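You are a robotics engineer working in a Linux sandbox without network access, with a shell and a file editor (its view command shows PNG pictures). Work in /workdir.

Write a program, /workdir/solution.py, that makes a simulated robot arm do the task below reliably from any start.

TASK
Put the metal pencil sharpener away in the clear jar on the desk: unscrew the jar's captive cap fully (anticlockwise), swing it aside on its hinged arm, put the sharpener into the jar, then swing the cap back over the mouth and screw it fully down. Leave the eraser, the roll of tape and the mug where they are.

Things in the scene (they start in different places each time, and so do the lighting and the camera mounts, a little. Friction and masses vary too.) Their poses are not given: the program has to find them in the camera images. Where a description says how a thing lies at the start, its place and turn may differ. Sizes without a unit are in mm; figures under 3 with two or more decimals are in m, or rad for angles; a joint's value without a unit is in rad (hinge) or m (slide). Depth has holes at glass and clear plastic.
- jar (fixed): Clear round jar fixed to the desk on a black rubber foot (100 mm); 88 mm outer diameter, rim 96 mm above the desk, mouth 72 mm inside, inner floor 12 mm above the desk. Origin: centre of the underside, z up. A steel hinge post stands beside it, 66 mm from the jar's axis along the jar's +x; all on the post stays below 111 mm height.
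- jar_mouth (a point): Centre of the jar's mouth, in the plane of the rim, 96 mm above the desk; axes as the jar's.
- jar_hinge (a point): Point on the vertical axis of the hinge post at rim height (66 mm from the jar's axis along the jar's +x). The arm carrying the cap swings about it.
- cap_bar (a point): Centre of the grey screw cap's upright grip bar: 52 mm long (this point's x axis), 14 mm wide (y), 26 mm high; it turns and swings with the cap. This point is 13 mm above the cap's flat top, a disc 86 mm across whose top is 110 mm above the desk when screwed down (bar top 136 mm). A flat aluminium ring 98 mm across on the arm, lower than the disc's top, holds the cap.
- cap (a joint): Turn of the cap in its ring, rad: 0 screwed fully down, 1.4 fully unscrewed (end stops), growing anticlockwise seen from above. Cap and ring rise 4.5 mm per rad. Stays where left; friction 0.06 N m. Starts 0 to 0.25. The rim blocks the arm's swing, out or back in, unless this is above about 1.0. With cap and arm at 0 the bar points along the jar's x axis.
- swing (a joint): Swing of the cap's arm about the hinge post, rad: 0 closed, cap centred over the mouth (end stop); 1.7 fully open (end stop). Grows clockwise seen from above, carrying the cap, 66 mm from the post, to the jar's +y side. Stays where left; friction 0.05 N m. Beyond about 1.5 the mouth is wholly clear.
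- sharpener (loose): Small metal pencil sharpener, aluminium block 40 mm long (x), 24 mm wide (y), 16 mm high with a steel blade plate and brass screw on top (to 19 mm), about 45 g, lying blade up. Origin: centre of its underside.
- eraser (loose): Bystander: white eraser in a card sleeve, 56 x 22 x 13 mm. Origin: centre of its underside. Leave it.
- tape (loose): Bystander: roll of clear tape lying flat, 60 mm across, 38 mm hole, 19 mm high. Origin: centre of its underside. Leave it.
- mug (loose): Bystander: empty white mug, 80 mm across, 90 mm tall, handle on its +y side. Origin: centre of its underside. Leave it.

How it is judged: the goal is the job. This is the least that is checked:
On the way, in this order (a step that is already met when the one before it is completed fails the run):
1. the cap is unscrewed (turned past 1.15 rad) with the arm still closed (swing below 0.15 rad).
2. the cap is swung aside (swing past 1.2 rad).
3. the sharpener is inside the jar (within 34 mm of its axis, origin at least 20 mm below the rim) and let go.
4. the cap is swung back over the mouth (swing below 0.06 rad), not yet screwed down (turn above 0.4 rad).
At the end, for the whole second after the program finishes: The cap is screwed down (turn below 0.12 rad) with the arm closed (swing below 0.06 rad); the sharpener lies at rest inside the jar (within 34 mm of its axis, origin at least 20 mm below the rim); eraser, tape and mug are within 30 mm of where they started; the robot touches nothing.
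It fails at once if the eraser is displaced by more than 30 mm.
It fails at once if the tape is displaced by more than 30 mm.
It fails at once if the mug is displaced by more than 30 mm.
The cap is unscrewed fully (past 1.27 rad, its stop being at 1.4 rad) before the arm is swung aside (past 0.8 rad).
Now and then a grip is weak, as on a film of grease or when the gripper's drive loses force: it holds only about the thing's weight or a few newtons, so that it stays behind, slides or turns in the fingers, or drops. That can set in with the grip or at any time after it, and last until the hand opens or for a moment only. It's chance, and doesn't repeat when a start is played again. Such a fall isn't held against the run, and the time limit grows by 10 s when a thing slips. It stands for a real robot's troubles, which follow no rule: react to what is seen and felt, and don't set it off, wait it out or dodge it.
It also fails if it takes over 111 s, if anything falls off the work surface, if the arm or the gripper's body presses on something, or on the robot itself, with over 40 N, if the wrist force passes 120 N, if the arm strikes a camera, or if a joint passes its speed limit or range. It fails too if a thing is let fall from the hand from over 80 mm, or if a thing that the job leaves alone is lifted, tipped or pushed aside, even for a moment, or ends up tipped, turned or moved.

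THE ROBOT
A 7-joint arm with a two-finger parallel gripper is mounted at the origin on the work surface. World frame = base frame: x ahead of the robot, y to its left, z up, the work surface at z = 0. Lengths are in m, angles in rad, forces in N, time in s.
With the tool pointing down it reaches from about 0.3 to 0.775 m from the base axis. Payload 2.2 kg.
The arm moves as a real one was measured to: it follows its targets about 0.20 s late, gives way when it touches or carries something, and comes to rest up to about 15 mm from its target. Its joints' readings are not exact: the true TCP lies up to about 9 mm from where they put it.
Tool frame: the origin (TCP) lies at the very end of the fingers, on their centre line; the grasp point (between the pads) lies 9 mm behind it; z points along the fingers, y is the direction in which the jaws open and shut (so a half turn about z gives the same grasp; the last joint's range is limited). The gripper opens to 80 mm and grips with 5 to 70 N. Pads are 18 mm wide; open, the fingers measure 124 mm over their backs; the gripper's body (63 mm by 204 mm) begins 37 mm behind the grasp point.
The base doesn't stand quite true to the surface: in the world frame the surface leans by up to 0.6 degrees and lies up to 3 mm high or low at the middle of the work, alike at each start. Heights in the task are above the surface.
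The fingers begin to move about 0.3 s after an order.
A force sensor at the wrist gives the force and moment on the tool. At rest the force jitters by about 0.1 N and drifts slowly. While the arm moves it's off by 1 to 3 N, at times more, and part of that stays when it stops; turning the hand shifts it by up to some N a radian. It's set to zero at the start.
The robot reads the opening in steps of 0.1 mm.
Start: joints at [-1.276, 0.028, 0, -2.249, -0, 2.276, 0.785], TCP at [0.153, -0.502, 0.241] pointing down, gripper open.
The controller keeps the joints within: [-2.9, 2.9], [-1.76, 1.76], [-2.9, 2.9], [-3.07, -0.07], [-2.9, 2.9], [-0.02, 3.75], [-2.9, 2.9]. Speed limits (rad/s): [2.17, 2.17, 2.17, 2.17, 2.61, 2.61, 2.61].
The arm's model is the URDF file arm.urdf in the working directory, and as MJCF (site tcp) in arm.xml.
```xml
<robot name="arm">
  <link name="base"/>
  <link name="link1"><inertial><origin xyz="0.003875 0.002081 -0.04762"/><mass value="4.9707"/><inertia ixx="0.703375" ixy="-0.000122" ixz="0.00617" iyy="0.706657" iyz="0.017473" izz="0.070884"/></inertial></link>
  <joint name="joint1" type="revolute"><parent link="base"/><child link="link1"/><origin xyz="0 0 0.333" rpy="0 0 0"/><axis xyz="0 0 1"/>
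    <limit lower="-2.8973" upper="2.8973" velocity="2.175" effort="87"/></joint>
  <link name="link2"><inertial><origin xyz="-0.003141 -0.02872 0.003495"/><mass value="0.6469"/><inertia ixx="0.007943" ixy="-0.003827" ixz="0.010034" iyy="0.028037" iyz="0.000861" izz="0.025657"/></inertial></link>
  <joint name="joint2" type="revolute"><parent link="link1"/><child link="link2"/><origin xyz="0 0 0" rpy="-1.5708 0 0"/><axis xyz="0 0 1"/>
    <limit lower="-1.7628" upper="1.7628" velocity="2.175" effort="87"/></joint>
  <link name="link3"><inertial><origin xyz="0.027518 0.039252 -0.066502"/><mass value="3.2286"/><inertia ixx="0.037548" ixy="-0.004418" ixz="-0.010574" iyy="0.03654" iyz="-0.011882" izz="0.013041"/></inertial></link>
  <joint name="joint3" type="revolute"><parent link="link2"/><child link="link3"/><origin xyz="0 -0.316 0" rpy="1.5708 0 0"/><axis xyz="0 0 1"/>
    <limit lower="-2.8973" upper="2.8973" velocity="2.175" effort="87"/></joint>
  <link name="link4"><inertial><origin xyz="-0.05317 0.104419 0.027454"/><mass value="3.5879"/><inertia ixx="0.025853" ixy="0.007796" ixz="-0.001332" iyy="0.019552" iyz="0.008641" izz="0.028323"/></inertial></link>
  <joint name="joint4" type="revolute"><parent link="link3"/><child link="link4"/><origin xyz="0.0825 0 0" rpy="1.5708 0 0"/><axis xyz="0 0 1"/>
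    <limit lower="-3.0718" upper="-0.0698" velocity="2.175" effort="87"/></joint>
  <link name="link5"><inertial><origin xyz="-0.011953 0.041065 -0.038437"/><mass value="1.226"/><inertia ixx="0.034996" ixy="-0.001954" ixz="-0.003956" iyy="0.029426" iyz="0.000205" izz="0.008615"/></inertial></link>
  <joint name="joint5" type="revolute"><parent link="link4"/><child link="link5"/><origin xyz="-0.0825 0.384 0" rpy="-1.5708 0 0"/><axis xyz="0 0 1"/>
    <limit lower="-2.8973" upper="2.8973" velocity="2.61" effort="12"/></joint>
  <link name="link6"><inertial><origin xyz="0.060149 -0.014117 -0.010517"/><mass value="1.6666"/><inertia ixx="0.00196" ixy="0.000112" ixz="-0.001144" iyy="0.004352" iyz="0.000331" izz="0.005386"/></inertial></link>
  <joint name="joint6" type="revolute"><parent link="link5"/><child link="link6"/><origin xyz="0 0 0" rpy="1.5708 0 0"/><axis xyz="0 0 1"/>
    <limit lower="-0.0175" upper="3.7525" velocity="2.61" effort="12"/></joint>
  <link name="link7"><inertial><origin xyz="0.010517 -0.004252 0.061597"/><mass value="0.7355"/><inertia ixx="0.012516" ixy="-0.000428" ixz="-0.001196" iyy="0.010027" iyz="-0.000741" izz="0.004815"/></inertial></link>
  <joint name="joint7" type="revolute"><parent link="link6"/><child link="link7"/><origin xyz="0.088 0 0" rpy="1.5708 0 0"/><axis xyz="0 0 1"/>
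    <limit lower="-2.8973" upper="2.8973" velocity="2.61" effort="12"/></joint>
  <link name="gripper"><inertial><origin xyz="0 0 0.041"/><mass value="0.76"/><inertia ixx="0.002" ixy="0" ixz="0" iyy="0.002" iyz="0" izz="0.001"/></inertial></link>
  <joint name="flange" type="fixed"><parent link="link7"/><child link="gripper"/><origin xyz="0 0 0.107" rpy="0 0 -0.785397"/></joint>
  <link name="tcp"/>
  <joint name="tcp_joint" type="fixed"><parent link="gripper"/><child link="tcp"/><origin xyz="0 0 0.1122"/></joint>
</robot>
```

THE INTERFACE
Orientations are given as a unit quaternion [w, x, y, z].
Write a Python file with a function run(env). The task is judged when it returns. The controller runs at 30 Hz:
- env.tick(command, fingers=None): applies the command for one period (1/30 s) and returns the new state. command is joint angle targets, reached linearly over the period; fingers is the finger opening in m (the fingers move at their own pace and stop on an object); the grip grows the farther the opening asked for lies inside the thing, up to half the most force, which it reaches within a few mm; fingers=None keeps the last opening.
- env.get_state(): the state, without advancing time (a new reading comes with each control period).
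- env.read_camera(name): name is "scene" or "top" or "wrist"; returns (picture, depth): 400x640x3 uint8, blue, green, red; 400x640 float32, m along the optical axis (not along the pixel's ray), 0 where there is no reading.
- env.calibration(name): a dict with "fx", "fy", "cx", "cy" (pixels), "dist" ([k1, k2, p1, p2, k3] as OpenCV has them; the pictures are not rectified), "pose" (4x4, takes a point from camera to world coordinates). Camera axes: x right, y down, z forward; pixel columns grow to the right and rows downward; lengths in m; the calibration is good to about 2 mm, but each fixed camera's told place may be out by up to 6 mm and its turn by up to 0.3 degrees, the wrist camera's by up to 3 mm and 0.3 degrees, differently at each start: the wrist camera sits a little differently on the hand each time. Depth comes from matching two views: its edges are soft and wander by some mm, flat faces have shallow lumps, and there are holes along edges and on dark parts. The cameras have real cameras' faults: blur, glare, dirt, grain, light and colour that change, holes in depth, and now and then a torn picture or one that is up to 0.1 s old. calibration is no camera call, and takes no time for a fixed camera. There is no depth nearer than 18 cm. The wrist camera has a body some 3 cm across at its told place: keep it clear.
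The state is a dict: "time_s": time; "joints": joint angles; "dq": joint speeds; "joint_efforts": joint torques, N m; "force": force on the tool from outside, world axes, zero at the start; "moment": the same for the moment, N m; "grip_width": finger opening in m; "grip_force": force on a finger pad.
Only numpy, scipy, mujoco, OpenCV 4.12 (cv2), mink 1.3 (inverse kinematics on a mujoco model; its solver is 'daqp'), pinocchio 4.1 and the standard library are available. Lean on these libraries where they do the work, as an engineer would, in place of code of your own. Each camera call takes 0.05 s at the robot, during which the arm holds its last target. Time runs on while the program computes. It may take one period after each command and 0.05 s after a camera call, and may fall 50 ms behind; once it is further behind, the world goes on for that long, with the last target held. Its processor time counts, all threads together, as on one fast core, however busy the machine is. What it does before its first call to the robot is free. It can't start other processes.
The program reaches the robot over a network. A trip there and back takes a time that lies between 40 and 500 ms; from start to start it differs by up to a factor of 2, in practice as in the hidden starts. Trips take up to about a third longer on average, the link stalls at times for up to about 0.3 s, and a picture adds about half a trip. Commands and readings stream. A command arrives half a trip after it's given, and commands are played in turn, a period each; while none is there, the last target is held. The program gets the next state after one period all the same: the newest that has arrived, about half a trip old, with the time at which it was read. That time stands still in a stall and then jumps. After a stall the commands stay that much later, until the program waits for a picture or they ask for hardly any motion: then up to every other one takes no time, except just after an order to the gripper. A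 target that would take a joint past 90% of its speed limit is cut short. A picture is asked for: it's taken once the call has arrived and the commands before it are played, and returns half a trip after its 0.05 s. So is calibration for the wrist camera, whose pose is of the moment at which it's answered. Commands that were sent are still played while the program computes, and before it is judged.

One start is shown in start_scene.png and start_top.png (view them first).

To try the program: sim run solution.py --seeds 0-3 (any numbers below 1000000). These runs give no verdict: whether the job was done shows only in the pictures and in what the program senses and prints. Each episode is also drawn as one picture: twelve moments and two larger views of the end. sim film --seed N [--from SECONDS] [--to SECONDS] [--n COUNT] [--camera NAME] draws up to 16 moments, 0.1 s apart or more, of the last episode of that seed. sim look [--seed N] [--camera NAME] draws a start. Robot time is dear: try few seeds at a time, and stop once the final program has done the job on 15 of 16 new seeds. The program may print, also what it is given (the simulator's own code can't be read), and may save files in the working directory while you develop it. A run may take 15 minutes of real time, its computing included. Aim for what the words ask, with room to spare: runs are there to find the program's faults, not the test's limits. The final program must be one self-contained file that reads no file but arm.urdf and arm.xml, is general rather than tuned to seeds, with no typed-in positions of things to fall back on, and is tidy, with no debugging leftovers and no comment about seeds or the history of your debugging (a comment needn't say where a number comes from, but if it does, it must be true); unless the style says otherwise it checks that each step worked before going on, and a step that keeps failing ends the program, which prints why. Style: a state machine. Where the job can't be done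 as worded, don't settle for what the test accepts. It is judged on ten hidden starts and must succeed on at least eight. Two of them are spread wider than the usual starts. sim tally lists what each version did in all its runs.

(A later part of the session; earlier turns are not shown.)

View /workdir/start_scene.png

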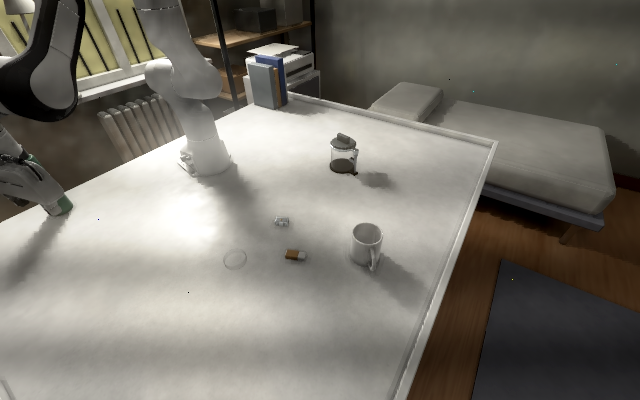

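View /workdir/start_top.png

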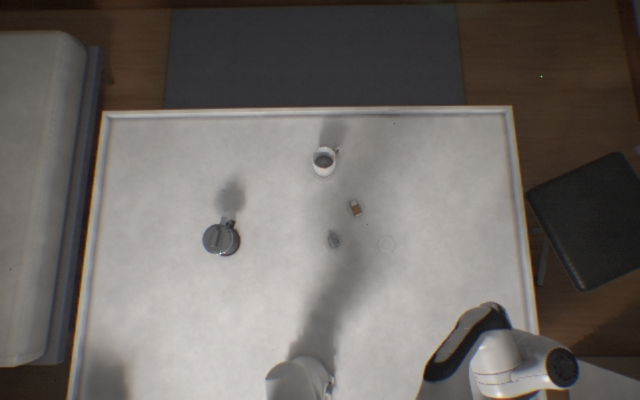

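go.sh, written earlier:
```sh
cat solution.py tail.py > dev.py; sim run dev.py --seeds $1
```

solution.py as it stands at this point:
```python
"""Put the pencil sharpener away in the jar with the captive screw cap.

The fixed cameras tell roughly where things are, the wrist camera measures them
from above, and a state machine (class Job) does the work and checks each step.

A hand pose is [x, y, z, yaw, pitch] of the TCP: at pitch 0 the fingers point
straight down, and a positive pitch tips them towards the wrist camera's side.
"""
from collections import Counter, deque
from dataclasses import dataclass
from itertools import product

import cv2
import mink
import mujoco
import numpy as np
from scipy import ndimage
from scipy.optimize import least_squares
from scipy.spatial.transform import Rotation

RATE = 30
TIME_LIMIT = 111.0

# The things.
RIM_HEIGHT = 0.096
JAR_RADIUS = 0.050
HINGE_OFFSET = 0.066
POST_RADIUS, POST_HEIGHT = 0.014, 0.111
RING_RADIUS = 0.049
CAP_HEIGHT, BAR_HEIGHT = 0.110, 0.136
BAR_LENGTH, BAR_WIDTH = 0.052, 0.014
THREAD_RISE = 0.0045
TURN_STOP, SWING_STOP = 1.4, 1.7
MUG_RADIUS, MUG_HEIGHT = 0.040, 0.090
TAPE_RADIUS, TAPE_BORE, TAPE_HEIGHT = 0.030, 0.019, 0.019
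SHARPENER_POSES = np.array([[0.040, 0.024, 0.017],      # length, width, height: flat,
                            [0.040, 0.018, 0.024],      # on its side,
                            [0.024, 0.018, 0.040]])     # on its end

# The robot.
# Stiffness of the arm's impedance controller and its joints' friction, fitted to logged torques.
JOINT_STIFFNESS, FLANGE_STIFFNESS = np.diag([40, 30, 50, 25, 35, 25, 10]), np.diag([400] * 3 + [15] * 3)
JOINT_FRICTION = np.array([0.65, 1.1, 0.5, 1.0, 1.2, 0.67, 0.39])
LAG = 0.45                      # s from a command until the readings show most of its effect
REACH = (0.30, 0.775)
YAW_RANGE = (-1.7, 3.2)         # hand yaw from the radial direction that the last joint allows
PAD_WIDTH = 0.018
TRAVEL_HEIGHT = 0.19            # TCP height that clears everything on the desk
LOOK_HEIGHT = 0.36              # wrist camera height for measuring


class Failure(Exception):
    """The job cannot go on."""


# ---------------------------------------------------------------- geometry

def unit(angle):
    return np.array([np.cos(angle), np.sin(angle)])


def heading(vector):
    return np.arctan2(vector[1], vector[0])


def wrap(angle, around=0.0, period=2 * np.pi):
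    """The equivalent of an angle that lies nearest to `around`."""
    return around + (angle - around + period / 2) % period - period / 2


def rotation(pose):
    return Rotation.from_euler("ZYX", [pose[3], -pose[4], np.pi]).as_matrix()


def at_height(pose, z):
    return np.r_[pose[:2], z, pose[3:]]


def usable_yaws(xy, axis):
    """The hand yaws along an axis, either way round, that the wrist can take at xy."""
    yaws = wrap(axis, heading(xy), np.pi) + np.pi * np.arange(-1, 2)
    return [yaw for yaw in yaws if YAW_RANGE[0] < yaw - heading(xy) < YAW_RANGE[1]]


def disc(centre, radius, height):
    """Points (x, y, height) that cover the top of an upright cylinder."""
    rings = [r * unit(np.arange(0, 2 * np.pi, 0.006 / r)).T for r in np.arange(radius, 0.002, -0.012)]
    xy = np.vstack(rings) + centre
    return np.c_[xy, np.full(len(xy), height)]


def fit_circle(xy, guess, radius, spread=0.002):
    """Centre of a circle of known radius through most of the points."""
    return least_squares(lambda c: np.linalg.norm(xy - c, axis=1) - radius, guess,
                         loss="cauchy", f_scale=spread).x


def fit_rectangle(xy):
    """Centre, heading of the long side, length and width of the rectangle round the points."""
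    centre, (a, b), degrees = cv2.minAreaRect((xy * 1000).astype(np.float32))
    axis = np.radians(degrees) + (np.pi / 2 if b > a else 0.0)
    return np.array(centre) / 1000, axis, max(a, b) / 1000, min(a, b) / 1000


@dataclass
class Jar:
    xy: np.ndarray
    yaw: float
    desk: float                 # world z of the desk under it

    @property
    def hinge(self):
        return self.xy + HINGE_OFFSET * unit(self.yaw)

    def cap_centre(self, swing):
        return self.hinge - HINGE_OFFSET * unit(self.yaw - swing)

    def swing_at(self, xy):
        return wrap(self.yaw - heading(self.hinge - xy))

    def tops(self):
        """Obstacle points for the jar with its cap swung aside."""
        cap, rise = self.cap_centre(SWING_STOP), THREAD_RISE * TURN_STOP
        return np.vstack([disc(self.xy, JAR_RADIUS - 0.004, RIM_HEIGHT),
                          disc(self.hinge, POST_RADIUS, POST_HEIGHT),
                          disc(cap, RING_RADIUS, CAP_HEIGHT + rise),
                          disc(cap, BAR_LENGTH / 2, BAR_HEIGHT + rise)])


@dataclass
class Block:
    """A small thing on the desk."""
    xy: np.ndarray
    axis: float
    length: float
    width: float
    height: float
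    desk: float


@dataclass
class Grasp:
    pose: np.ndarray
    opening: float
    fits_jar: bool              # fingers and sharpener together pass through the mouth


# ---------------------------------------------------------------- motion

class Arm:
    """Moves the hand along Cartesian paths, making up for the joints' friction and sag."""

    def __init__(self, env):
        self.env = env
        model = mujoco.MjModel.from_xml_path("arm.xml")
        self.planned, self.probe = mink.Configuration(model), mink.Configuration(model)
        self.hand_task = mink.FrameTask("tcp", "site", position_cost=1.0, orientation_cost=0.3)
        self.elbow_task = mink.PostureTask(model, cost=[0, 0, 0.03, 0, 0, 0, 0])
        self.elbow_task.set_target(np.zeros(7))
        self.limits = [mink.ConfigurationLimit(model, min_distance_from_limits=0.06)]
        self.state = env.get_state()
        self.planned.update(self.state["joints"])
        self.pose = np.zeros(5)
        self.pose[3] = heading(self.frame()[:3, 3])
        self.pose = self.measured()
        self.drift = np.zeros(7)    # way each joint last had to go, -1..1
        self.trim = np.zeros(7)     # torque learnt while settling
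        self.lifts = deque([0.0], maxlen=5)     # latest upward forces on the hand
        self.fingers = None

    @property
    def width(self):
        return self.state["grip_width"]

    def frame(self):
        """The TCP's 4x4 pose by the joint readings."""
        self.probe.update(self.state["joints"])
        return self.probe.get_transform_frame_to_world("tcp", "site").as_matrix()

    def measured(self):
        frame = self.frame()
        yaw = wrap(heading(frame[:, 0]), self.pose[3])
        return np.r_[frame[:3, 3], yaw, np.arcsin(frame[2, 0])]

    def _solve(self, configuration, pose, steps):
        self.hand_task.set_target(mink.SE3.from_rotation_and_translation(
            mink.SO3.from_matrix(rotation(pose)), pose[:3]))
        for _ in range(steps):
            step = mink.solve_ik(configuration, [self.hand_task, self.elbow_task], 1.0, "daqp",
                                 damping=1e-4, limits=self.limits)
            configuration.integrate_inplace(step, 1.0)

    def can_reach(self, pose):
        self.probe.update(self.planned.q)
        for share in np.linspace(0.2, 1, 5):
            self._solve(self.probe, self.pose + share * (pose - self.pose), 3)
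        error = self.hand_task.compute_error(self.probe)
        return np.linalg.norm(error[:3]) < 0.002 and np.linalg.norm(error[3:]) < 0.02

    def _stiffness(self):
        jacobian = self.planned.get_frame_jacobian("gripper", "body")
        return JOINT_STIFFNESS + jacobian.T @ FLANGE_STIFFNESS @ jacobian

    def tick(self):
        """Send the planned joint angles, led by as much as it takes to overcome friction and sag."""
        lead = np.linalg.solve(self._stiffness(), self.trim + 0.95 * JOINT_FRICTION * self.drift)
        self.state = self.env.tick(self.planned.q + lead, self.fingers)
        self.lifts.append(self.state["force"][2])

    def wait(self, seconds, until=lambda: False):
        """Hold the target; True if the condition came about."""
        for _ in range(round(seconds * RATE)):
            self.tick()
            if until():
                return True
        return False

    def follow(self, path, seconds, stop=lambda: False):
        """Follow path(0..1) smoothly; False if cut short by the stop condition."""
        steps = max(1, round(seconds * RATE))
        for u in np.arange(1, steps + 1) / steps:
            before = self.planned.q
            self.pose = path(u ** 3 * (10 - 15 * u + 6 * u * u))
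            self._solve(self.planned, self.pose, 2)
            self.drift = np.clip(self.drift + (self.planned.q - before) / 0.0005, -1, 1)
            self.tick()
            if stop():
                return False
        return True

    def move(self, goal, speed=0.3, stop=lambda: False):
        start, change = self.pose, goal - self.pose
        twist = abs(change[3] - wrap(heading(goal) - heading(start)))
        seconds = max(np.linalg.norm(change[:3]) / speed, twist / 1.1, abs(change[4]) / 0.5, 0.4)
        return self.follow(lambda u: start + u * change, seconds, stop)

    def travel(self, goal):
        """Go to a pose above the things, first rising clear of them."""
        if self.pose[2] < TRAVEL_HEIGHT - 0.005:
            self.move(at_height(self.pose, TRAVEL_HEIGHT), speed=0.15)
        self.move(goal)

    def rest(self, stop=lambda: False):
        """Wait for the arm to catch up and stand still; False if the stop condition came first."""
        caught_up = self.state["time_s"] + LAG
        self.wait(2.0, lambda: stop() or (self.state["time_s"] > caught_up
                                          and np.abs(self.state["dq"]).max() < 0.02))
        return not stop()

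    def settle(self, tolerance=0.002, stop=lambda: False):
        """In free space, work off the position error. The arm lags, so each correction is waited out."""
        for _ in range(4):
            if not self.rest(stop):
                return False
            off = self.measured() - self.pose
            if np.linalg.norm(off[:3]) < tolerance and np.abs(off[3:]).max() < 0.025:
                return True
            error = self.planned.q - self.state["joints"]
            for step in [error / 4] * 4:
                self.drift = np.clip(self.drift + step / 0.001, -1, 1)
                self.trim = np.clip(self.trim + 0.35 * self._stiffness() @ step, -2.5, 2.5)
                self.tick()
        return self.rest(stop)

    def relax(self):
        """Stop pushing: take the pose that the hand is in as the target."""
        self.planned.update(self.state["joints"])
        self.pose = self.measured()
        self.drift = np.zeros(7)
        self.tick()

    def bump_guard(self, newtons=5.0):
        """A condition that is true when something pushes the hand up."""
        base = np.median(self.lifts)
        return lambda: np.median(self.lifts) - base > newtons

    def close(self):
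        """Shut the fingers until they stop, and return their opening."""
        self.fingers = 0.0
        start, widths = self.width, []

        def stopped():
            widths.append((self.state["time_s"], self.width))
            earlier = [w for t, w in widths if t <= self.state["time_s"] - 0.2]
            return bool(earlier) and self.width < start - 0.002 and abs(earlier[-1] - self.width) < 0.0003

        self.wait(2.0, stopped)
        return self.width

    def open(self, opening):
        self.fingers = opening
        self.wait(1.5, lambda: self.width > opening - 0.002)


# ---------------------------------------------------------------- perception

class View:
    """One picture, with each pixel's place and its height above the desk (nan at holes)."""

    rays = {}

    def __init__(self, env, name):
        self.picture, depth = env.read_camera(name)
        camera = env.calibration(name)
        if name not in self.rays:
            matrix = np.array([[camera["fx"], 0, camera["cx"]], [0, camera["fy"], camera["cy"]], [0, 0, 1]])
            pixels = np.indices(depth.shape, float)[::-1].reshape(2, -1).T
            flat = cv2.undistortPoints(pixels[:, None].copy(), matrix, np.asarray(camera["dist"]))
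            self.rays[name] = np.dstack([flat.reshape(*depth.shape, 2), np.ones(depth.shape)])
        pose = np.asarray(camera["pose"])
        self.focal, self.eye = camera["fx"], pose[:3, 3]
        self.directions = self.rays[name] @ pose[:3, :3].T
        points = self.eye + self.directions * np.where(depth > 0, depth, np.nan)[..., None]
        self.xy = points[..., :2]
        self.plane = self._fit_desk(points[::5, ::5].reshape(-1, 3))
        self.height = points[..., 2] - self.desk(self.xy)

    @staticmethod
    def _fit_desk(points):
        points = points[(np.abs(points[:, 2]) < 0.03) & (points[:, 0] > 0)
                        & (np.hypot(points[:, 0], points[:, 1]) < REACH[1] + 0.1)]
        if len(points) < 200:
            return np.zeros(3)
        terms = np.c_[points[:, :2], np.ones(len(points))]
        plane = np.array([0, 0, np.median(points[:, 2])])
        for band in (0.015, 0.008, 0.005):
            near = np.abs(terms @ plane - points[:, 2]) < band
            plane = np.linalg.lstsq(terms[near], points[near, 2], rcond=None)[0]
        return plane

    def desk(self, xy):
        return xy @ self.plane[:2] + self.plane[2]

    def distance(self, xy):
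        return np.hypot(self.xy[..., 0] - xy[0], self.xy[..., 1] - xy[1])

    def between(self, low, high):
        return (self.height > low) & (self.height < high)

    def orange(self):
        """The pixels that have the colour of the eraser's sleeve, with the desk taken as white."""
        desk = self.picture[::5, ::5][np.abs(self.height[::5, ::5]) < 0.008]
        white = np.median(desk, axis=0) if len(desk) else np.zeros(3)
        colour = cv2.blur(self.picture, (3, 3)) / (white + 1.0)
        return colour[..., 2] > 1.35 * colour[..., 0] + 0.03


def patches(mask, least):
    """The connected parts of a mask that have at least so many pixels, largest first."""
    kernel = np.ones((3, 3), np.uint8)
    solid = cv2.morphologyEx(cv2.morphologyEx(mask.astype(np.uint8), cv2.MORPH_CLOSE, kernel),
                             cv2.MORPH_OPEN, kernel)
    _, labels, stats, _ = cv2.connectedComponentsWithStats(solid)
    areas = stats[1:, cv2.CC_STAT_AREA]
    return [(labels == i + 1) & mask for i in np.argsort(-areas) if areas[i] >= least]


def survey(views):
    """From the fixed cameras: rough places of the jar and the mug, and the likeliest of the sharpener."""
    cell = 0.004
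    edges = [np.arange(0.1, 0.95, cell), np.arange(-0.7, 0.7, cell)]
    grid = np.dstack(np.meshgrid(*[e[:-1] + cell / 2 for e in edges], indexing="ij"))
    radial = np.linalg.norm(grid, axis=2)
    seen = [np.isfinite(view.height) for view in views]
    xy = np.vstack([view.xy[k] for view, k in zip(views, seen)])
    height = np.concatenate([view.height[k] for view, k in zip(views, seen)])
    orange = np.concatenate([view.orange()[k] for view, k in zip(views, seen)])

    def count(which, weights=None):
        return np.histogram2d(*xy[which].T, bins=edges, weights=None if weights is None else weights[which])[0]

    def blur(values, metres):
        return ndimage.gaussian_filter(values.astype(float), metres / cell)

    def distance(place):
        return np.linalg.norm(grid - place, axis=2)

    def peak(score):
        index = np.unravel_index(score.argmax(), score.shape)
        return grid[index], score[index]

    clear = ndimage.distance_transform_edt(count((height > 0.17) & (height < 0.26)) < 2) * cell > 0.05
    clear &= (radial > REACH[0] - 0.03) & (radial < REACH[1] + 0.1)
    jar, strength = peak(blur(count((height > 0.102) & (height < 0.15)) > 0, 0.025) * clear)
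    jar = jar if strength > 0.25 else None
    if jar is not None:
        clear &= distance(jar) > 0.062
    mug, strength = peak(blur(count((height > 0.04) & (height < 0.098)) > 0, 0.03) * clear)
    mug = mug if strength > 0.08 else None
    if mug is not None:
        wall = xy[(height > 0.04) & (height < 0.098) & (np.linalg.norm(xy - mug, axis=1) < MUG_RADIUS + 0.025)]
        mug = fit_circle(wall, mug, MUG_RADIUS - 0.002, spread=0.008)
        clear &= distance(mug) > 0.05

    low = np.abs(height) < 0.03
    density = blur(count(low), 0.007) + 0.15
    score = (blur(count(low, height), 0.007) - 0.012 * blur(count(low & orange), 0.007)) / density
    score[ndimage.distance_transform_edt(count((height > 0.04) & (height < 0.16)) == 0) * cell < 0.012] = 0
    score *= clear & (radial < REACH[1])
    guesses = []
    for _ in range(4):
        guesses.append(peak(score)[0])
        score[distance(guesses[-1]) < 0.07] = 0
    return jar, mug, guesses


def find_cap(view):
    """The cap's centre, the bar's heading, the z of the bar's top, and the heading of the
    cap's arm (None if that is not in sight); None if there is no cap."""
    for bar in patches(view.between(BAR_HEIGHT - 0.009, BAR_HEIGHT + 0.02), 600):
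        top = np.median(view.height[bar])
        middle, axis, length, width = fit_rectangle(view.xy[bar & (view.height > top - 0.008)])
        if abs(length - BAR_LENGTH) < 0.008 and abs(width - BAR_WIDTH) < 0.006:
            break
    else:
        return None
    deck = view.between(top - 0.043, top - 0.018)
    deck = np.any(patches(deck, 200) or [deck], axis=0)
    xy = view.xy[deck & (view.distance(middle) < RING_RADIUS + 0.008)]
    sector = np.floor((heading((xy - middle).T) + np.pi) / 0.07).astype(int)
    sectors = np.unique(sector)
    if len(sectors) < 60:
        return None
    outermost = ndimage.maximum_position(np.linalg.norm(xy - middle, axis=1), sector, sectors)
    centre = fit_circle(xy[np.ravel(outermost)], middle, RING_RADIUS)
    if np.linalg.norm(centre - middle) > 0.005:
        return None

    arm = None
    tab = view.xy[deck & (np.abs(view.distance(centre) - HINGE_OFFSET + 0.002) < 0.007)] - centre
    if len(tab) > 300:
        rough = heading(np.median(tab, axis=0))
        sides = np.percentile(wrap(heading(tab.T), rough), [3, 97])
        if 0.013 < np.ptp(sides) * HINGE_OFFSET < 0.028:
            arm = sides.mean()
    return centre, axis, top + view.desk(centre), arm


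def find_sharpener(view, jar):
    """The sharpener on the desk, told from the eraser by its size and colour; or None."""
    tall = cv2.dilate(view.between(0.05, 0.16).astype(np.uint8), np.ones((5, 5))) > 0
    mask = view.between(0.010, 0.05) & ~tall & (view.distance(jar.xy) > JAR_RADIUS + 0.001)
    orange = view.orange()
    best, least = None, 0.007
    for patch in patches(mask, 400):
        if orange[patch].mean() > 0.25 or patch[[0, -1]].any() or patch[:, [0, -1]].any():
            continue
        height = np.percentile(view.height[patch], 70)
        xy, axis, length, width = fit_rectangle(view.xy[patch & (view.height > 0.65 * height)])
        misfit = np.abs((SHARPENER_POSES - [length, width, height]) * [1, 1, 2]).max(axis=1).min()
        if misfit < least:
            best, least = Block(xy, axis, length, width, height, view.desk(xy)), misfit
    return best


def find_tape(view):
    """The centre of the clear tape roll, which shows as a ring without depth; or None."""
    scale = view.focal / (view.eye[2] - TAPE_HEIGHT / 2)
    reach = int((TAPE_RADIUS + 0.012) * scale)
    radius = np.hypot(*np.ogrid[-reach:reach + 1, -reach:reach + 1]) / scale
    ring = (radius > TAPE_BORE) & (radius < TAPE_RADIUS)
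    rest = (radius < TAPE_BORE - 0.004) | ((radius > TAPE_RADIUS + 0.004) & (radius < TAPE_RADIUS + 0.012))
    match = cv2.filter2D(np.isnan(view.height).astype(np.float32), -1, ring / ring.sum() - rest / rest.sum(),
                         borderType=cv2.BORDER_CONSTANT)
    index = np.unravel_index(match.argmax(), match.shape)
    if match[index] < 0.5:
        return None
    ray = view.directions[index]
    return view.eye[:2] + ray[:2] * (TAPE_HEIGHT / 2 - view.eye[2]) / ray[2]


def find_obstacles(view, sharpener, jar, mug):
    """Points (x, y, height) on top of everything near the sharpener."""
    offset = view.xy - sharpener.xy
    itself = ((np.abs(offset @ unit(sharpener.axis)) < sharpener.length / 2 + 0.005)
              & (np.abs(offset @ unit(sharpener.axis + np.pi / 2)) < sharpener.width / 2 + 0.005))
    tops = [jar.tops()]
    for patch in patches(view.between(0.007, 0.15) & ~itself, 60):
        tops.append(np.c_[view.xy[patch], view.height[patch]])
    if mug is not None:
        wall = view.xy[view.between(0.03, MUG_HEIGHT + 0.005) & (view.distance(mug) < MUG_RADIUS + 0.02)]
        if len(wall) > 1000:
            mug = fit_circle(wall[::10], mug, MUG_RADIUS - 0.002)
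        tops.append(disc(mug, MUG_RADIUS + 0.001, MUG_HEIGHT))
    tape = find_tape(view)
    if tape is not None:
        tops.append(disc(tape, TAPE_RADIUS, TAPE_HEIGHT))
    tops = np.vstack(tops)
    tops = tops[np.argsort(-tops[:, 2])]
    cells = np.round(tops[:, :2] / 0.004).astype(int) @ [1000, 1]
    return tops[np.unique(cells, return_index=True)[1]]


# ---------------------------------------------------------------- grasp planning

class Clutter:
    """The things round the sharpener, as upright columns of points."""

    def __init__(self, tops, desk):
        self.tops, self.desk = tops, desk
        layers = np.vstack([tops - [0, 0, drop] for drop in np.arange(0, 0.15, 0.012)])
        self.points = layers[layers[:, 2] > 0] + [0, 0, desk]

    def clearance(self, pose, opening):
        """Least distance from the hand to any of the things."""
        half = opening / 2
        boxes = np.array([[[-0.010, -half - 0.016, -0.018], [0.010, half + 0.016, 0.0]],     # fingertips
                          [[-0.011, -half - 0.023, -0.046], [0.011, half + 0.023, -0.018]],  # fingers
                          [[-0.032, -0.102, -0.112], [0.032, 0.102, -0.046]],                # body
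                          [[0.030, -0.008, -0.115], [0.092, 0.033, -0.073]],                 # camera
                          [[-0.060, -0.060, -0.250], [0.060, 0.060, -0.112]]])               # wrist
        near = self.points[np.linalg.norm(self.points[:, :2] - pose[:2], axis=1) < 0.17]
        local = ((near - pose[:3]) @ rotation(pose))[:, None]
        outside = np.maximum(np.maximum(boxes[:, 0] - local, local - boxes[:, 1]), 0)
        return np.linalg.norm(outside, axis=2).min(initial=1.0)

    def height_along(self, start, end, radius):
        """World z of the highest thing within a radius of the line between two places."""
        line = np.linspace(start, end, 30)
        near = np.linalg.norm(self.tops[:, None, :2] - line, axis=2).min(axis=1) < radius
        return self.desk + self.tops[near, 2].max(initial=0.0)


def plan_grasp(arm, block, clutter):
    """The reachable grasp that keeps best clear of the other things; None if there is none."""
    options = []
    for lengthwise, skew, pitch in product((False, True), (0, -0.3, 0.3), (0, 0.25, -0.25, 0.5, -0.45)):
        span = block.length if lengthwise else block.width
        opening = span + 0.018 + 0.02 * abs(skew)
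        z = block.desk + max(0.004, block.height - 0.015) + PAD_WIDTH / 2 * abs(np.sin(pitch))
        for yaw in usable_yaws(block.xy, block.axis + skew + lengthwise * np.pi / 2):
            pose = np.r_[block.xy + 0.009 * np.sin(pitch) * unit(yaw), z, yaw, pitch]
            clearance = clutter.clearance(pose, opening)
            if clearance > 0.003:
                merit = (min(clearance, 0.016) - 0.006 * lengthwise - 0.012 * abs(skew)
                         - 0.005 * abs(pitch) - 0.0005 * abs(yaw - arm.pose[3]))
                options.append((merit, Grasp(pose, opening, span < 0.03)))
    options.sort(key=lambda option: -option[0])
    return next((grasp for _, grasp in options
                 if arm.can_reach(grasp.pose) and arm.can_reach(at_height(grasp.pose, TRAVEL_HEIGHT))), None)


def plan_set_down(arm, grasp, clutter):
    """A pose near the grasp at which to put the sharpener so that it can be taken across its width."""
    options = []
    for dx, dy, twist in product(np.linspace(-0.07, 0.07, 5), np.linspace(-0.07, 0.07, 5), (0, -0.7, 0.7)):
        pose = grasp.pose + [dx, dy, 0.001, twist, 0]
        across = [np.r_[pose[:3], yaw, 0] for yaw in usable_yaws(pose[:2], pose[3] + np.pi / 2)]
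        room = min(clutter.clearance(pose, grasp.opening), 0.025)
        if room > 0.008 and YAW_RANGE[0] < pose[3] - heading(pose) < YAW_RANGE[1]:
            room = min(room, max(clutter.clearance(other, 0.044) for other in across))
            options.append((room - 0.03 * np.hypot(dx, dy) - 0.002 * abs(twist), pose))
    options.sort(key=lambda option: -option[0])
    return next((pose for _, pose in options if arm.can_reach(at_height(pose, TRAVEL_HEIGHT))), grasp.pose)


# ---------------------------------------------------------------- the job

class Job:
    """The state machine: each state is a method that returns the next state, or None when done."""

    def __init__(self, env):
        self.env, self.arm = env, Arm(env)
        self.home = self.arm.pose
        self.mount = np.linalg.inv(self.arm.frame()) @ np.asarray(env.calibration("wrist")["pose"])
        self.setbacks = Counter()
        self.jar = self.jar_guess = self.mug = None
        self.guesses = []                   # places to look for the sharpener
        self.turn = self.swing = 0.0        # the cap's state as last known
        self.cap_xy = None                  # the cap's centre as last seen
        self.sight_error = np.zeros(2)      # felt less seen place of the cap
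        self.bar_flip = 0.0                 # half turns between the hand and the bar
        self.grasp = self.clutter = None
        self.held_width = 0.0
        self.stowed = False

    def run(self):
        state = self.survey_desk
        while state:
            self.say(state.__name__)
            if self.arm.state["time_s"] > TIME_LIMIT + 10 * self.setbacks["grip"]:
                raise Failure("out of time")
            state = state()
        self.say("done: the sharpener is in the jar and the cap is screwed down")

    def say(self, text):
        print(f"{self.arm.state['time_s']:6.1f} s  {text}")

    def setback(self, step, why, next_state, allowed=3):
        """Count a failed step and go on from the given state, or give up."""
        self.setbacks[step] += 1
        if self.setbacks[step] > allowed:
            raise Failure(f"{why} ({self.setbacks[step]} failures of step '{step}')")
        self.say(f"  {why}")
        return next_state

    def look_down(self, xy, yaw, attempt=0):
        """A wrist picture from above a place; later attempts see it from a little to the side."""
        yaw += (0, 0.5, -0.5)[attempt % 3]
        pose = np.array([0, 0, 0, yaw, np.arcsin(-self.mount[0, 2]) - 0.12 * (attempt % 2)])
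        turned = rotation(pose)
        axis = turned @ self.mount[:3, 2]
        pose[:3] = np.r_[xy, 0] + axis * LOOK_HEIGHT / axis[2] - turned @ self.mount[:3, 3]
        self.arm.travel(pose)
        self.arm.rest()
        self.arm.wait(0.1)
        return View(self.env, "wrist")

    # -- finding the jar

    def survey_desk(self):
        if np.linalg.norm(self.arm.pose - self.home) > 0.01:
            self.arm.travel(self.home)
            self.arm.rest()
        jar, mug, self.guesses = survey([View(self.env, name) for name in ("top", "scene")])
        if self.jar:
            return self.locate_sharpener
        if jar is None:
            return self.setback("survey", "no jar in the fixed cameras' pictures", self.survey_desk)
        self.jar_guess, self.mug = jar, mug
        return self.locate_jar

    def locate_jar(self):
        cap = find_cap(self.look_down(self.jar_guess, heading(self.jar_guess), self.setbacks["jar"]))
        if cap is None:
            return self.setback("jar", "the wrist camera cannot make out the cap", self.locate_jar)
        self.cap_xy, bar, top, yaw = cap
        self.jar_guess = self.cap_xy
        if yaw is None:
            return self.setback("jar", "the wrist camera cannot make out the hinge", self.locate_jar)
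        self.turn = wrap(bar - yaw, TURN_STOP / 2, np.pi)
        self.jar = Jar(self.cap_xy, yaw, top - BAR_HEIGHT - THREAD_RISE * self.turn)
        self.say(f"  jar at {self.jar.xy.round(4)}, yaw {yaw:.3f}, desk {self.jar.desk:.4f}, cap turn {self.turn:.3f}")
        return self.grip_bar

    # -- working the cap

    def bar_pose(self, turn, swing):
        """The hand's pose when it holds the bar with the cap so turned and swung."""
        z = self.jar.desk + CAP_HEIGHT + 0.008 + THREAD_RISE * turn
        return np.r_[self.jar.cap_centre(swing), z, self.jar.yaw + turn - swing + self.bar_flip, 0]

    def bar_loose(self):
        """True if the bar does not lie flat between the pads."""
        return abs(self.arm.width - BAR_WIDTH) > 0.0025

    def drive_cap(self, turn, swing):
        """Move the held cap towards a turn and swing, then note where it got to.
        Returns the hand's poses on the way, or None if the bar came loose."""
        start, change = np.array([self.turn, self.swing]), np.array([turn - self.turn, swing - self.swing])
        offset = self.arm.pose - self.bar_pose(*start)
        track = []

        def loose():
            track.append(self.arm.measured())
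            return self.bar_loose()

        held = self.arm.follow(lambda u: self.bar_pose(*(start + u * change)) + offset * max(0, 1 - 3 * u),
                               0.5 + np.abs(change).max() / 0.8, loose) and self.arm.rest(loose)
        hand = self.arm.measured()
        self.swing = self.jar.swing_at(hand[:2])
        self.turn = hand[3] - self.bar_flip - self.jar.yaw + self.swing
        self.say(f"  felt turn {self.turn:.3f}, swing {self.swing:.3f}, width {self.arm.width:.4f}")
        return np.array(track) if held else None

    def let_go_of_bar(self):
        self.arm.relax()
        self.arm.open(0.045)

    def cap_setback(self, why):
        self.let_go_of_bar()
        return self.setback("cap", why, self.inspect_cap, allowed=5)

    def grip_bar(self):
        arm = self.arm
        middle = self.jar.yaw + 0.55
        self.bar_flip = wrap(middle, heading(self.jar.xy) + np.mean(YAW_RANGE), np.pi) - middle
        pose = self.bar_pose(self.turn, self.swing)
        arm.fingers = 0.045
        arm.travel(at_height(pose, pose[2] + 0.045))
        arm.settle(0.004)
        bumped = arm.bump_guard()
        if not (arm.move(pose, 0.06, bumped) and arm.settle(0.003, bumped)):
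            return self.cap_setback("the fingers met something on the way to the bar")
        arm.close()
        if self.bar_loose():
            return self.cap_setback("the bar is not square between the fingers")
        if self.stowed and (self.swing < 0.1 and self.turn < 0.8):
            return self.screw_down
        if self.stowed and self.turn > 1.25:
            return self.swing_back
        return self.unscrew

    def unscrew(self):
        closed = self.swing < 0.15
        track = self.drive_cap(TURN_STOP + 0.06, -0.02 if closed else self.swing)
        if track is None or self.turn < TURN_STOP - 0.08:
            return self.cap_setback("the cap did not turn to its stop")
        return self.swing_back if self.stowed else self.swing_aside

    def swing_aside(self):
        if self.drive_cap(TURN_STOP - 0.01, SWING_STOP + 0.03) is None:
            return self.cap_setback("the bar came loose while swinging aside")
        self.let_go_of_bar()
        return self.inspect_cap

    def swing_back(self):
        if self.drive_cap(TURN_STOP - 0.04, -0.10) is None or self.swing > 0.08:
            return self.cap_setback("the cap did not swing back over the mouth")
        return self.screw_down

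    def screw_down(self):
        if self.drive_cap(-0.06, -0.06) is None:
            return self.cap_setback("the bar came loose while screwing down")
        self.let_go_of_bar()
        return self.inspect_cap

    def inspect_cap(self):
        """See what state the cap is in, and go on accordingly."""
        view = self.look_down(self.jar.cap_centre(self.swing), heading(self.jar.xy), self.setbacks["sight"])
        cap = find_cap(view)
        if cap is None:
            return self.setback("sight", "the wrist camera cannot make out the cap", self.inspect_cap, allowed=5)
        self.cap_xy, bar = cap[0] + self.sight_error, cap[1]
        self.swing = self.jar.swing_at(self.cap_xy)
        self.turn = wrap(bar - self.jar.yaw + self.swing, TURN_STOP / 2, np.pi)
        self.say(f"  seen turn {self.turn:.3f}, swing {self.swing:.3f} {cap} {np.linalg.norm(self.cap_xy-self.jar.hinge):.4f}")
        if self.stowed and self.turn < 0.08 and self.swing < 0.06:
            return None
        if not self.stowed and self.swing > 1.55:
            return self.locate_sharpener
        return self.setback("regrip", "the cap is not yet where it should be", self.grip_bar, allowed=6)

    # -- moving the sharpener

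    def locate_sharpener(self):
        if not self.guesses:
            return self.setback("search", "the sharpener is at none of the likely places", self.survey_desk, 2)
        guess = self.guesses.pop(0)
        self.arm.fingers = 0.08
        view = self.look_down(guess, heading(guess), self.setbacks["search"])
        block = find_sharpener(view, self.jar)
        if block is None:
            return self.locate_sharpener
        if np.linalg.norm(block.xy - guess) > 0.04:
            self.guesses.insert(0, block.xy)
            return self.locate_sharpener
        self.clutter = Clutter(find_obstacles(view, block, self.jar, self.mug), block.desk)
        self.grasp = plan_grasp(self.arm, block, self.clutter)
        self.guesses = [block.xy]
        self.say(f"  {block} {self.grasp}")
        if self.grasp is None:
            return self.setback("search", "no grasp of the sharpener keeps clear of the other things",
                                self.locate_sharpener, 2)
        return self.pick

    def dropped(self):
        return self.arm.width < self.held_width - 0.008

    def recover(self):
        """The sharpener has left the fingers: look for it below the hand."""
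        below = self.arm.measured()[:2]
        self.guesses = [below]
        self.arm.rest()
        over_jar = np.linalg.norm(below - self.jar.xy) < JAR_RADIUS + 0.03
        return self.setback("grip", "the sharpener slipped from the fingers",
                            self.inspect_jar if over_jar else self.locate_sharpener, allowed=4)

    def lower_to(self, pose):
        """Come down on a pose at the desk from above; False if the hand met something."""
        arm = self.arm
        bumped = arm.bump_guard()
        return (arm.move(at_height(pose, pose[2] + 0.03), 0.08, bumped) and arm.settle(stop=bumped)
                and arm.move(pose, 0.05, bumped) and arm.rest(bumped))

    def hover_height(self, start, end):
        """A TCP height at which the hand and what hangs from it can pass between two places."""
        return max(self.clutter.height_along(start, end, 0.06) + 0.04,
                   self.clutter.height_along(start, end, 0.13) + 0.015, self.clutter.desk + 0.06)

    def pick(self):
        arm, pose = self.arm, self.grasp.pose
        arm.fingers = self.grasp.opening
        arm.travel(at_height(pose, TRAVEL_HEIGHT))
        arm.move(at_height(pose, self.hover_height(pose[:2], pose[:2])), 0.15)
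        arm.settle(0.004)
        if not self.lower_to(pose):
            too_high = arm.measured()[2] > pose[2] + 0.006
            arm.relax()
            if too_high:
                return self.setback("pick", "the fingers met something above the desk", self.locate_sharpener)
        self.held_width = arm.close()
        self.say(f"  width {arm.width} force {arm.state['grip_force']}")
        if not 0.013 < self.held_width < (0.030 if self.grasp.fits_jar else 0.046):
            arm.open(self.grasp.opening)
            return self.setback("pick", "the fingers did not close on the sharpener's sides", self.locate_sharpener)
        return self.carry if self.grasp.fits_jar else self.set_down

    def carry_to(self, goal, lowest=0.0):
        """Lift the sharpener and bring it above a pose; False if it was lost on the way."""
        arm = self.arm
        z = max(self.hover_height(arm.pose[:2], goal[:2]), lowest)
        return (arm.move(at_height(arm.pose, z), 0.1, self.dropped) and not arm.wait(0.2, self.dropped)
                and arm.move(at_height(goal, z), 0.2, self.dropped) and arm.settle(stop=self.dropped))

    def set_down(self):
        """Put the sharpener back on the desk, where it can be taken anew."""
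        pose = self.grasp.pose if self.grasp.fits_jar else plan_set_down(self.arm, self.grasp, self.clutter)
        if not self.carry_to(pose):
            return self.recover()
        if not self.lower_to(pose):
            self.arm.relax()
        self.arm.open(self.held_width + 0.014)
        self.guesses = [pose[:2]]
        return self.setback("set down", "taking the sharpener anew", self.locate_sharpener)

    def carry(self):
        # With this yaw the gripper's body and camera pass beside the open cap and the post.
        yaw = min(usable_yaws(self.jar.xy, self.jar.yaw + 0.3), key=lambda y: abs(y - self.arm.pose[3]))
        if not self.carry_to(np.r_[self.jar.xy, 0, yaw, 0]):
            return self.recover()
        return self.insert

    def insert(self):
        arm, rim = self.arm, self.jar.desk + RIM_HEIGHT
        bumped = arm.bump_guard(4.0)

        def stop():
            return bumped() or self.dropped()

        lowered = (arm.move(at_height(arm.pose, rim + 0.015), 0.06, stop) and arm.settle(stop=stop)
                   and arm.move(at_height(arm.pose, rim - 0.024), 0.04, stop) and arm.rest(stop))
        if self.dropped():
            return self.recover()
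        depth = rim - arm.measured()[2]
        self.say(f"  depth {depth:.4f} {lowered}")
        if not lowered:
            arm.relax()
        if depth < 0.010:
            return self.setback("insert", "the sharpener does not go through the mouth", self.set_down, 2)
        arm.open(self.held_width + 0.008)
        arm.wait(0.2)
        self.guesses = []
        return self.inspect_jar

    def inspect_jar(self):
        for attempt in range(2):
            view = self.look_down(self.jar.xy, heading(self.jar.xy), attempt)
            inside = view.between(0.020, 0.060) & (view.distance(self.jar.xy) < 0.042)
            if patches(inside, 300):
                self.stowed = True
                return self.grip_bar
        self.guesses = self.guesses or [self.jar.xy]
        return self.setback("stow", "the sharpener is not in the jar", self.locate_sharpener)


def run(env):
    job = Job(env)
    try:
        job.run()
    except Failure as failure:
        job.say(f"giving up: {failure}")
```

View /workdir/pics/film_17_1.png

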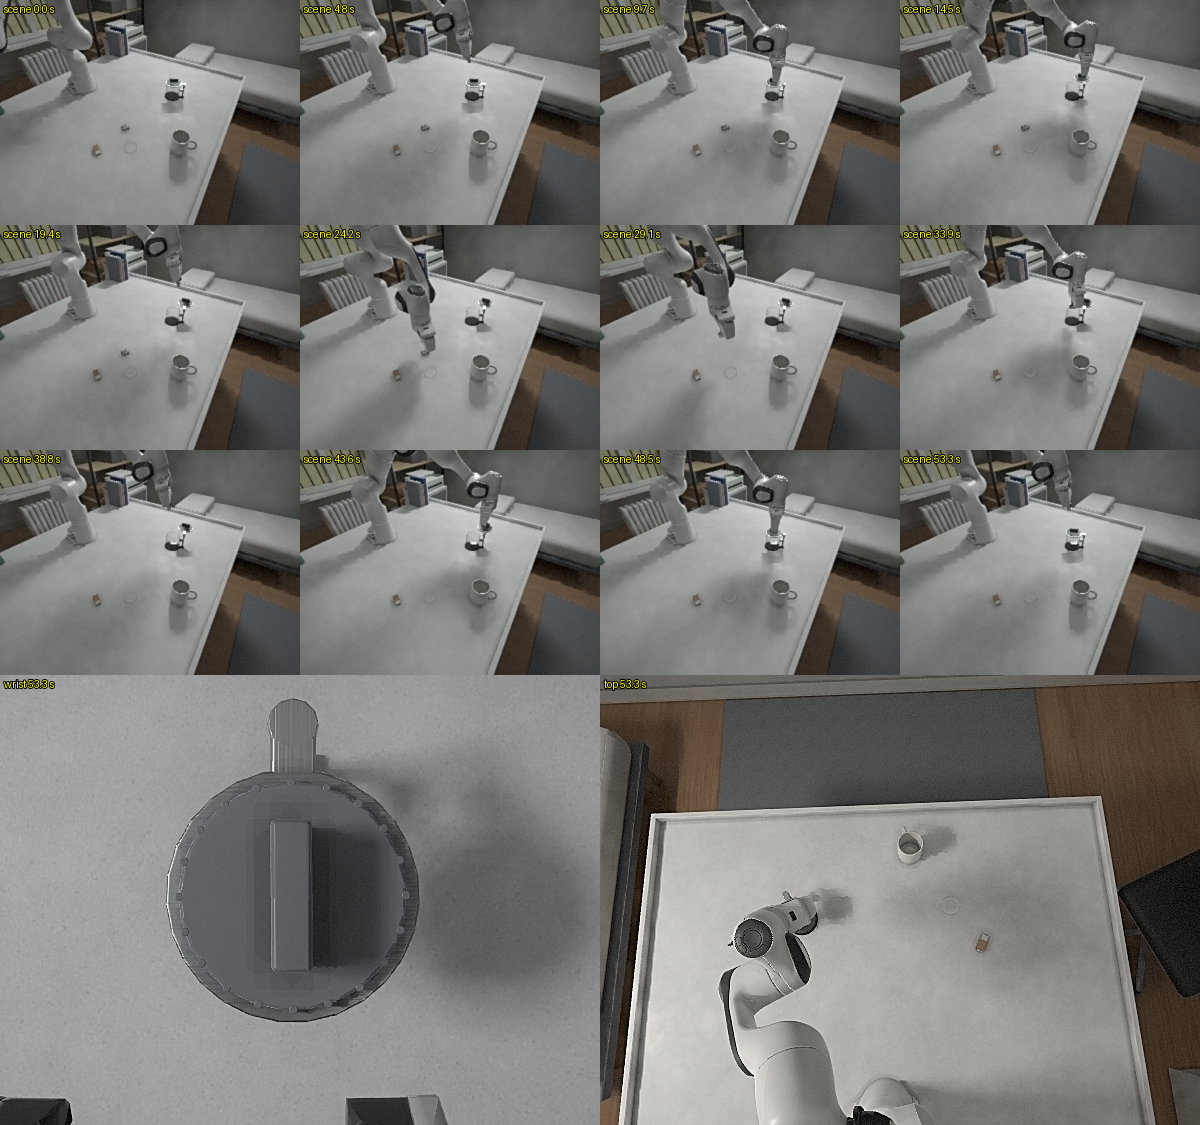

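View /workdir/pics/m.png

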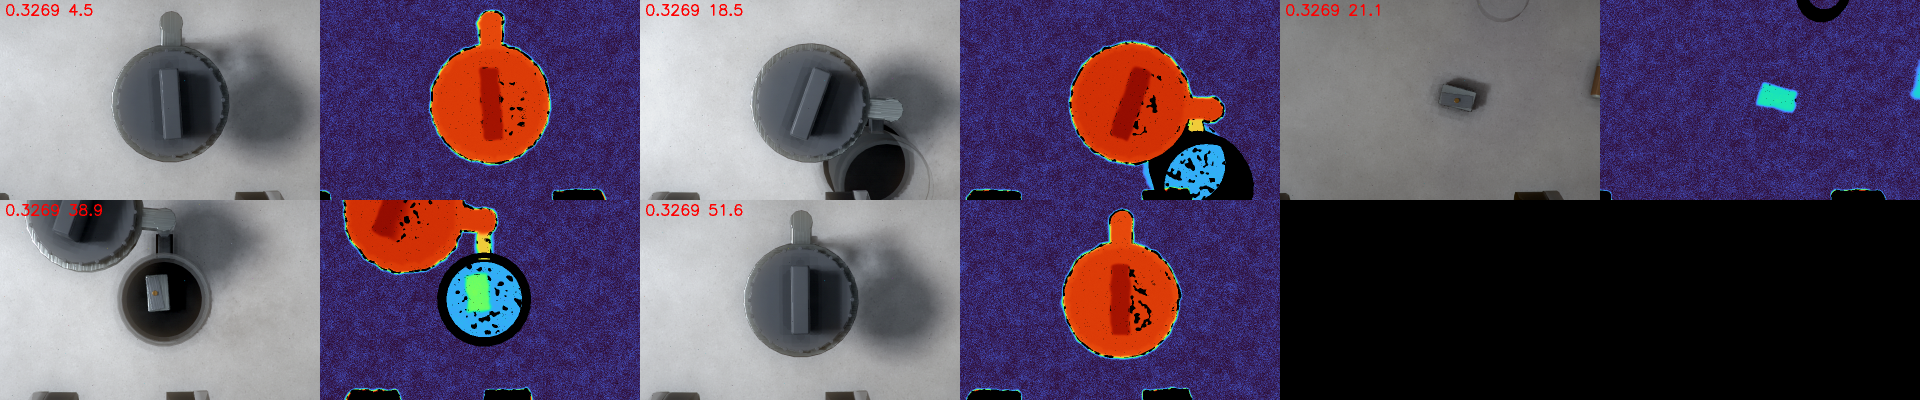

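```bash
cd /workdir; python - <<'E'
s=open('solution.py').read()
a=s.index("    def relax(self)"); b=s.index("    def bump_guard")
s=s[:a]+'''    def relax(self):
        """Stop pushing: bring the target back to the pose that the hand is in."""
        self.move(self.measured())
        self.drift = np.zeros(7)

'''+s[b:]
a=s.index("    def bar_pose(self"); b=s.index("    def inspect_cap")
s=s[:a]+'''    def bar_pose(self, turn, swing):
        """The hand's pose for holding the bar. A swing beyond a stop presses the cap against it."""
        z = self.jar.desk + CAP_HEIGHT + 0.008 + THREAD_RISE * turn
        yaw = self.jar.yaw + turn - np.clip(swing, 0, SWING_STOP) + self.bar_flip
        return np.r_[self.jar.cap_centre(swing), z, yaw, 0]

    def bar_loose(self):
        """True if the bar does not lie flat between the pads."""
        return abs(self.arm.width - BAR_WIDTH) > 0.0015

    def cap_torque(self):
        return self.arm.state["moment"][2] - self.free_moment

    def drive_cap(self, turn, swing):
        """Move the held cap towards a turn and a swing; False if it jammed or came loose."""
        start, change = np.array([self.turn, self.swing]), np.array([turn - self.turn, swing - self.swing])

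        def path(u):
            self.turn, self.swing = start + u * change
            return self.bar_pose(self.turn, self.swing)

        def trouble():
            return self.bar_loose() or abs(self.cap_torque()) > 1.5

        return self.arm.follow(path, 0.4 + np.abs(change).max() / 0.75, trouble) and self.arm.rest(trouble)

    def turn_to_stop(self, stop, swing):
        """Turn the cap until the end stop is felt; False if it is not."""
        way = np.sign(stop - TURN_STOP / 2)
        for beyond in (0.03, 0.07, 0.11, 0.15):
            if not self.drive_cap(stop + way * beyond, swing):
                return False
            self.say(f"  beyond {beyond} torque {self.cap_torque():.2f} off {self.arm.measured()[3]-self.arm.pose[3]:.3f}")
            if -way * self.cap_torque() > 0.25:
                return abs(self.arm.measured()[3] - self.bar_pose(stop, swing)[3]) < 0.15
        return False

    def let_go_of_bar(self):
        self.arm.relax()
        self.arm.open(0.045)

    def cap_setback(self, why):
        self.let_go_of_bar()
        return self.setback("cap", why, self.inspect_cap, allowed=5)

    def grip_bar(self):
        arm = self.arm
        middle = self.jar.yaw + 0.55
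        self.bar_flip = wrap(middle, heading(self.jar.xy) + np.mean(YAW_RANGE), np.pi) - middle
        pose = self.bar_pose(self.turn, self.swing)
        arm.fingers = 0.045
        arm.travel(at_height(pose, pose[2] + 0.045))
        arm.settle(0.004)
        bumped = arm.bump_guard()
        if not (arm.move(pose, 0.05, bumped) and arm.settle(0.003, bumped)):
            return self.cap_setback("the fingers met something on the way to the bar")
        self.free_moment = arm.state["moment"][2]
        arm.close()
        if self.bar_loose():
            return self.cap_setback("the bar is not square between the fingers")
        if self.stowed and self.swing < 0.1 and self.turn < 0.8:
            return self.screw_down
        if self.stowed and self.turn > 1.25:
            return self.swing_back
        return self.unscrew

    def unscrew(self):
        if not self.turn_to_stop(TURN_STOP, -0.05 if self.swing < 0.15 else self.swing):
            return self.cap_setback("the cap did not unscrew to its stop")
        return self.swing_back if self.stowed else self.swing_aside

    def swing_aside(self):
        if not self.drive_cap(TURN_STOP - 0.03, SWING_STOP + 0.05):
            return self.cap_setback("the cap jammed or came loose while swinging aside")
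        self.let_go_of_bar()
        return self.inspect_cap

    def swing_back(self):
        if not self.drive_cap(TURN_STOP - 0.08, -0.15) or self.jar.swing_at(self.arm.measured()[:2]) > 0.1:
            return self.cap_setback("the cap did not swing back over the mouth")
        return self.screw_down

    def screw_down(self):
        if not self.turn_to_stop(0.0, -0.08):
            return self.cap_setback("the cap did not screw down to its stop")
        self.let_go_of_bar()
        return self.inspect_cap

'''+s[b:]
s=s.replace("        self.cap_xy = None                  # the cap's centre as last seen\n        self.sight_error = np.zeros(2)      # felt less seen place of the cap\n","")
s=s.replace("        self.grasp = self.clutter = None\n","        self.free_moment = 0.0              # reading of the wrist's torque with the hand free\n        self.grasp = self.clutter = None\n")
s=s.replace('''        self.cap_xy, bar, top, yaw = cap
        self.jar_guess = self.cap_xy
''','''        self.jar_guess, bar, top, yaw = cap
''').replace("Jar(self.cap_xy,","Jar(self.jar_guess,")
s=s.replace('''        self.cap_xy, bar = cap[0] + self.sight_error, cap[1]
        self.swing = self.jar.swing_at(self.cap_xy)
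''','''        centre, bar = cap[:2]
        self.swing = self.jar.swing_at(centre)
''').replace(" {cap} {np.linalg.norm(self.cap_xy-self.jar.hinge):.4f}","")
open('solution.py','w').write(s)
E
sh go.sh 0; sh go.sh 9;  sh go.sh 11
```

```text
seed 0: ran (54.63 s, 0.23 s of it while the program computed)
  peaks (forces smoothed over 0.04 s; joint_speed as a share of its limit): {'wrist_N': 5.61, 'joint_speed': 0.77}
  printed:
       0.0 s  survey_desk
       0.0 s  locate_jar
       3.7 s    jar at [0.5664 0.1253], yaw -0.418, desk 0.0017, cap turn 0.215
       3.7 s  grip_bar
       9.0 s  unscrew
      11.5 s    beyond 0.03 torque -0.13 off -0.010
      12.4 s    beyond 0.07 torque -0.44 off -0.023
      12.4 s  swing_aside
      16.9 s  inspect_cap
      18.9 s    seen turn 1.373, swing 1.690
      18.9 s  locate_sharpener
      20.6 s    Block(xy=array([ 0.70159143, -0.0793129 ]), axis=np.float64(1.5767837995216132), length=0.041084682464599606, width=0.024997333526611328, height=np.float64(0.01697943529162923), desk=np.float64(0.0009091589200393162)) Grasp(pose=array([ 0.70289121, -0.0834273 ,  0.00922399, -1.26480885,  0.5       ]), opening=0.04899733352661132, fits_jar=True)
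      20.6 s  pick
      28.3 s    width 0.026004000000000003 force 30.012782918483936
      28.3 s  carry
      33.2 s  insert
      36.6 s    depth 0.0235 True
      37.4 s  inspect_jar
      39.5 s  grip_bar
      43.8 s  swing_back
      47.1 s  screw_down
      49.8 s    beyond 0.03 torque 0.33 off 0.015
      51.0 s  inspect_cap
      52.9 s    seen turn -0.004, swing 0.009
      52.9 s  done: the sharpener is in the jar and the cap is screwed down
    key 0.3443
seed 0 drawn, picture: /workdir/pics/film_18_0.png
1 run
seed 9: ran (54.19 s, 0.18 s of it while the program computed)
  peaks (forces smoothed over 0.04 s; joint_speed as a share of its limit): {'wrist_N': 5.17, 'joint_speed': 0.74}
  printed:
       0.0 s  survey_desk
       0.0 s  locate_jar
       3.3 s    jar at [0.4468 0.0529], yaw 0.269, desk 0.0017, cap turn 0.175
       3.3 s  grip_bar
       8.7 s  unscrew
      11.2 s    beyond 0.03 torque -0.38 off -0.012
      11.2 s  swing_aside
      15.7 s  inspect_cap
      17.5 s    seen turn 1.354, swing 1.696
      17.5 s  locate_sharpener
      19.2 s    Block(xy=array([ 0.53851691, -0.08190465]), axis=np.float64(1.253791074337004), length=0.04143963623046875, width=0.024126731872558593, height=np.float64(0.017054048785142453), desk=np.float64(0.0014418311748868274)) Grasp(pose=array([ 0.53851691, -0.08190465,  0.00544183,  1.25379107,  0.        ]), opening=0.042126731872558595, fits_jar=True)
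      19.2 s  pick
      27.2 s    width 0.023628000000000003 force 34.99988794326782
      27.2 s  carry
      30.9 s  insert
      34.8 s    depth 0.0242 True
      35.5 s  inspect_jar
      37.6 s  grip_bar
      42.5 s  swing_back
      45.8 s  screw_down
      48.5 s    beyond 0.03 torque 0.23 off 0.013
      49.4 s    beyond 0.07 torque 0.33 off 0.019
      50.6 s  inspect_cap
      52.4 s    seen turn 0.002, swing 0.043
      52.4 s  done: the sharpener is in the jar and the cap is screwed down
    key 0.3373
seed 9 drawn, picture: /workdir/pics/film_19_9.png
1 run
seed 11: ran (61.52 s, 0.47 s of it while the program computed)
  peaks (forces smoothed over 0.04 s; joint_speed as a share of its limit): {'wrist_N': 6.04, 'joint_speed': 0.7}
  printed:
       0.0 s  survey_desk
       0.0 s  locate_jar
       3.6 s    jar at [0.4911 0.0595], yaw -0.413, desk -0.0014, cap turn 0.038
       3.6 s  grip_bar
       9.1 s  unscrew
      11.8 s    beyond 0.03 torque -0.27 off -0.011
      11.8 s  swing_aside
      16.3 s  inspect_cap
      18.2 s    seen turn 1.404, swing 1.697
      18.2 s  locate_sharpener
      20.0 s    Block(xy=array([ 0.63964258, -0.12958131]), axis=np.float64(2.3201436114110785), length=0.04064457702636719, width=0.02538389778137207, height=np.float64(0.017067103048824344), desk=np.float64(-0.0025972866712036793)) Grasp(pose=array([ 0.64157329, -0.13069048,  0.00362935, -0.52144904,  0.25      ]), opening=0.04938389778137207, fits_jar=True)
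      20.0 s  pick
      26.3 s    width 0.02442 force 33.237946429580916
      26.3 s  carry
      27.8 s    the sharpener slipped from the fingers
      27.8 s  locate_sharpener
      29.8 s    Block(xy=array([ 0.63688007, -0.13279602]), axis=np.float64(2.6388115419165348), length=0.04160647583007813, width=0.02469071388244629, height=np.float64(0.017068402465989962), desk=np.float64(-0.0027094898674581416)) Grasp(pose=array([ 0.63883115, -0.13386896,  0.00351715, -0.50278111,  0.25      ]), opening=0.04269071388244629, fits_jar=True)
      29.8 s  pick
      35.4 s    width 0.023628000000000003 force 34.99940514564514
      35.4 s  carry
      39.4 s  insert
      43.2 s    depth 0.0241 True
      44.0 s  inspect_jar
      46.2 s  grip_bar
      50.5 s  swing_back
      53.9 s  screw_down
      56.5 s    beyond 0.03 torque 0.31 off 0.017
      57.8 s  inspect_cap
      59.6 s    seen turn 0.010, swing 0.019
      59.6 s  done: the sharpener is in the jar and the cap is screwed down
    key 0.3339
seed 11 drawn, picture: /workdir/pics/film_20_11.png
1 run
```

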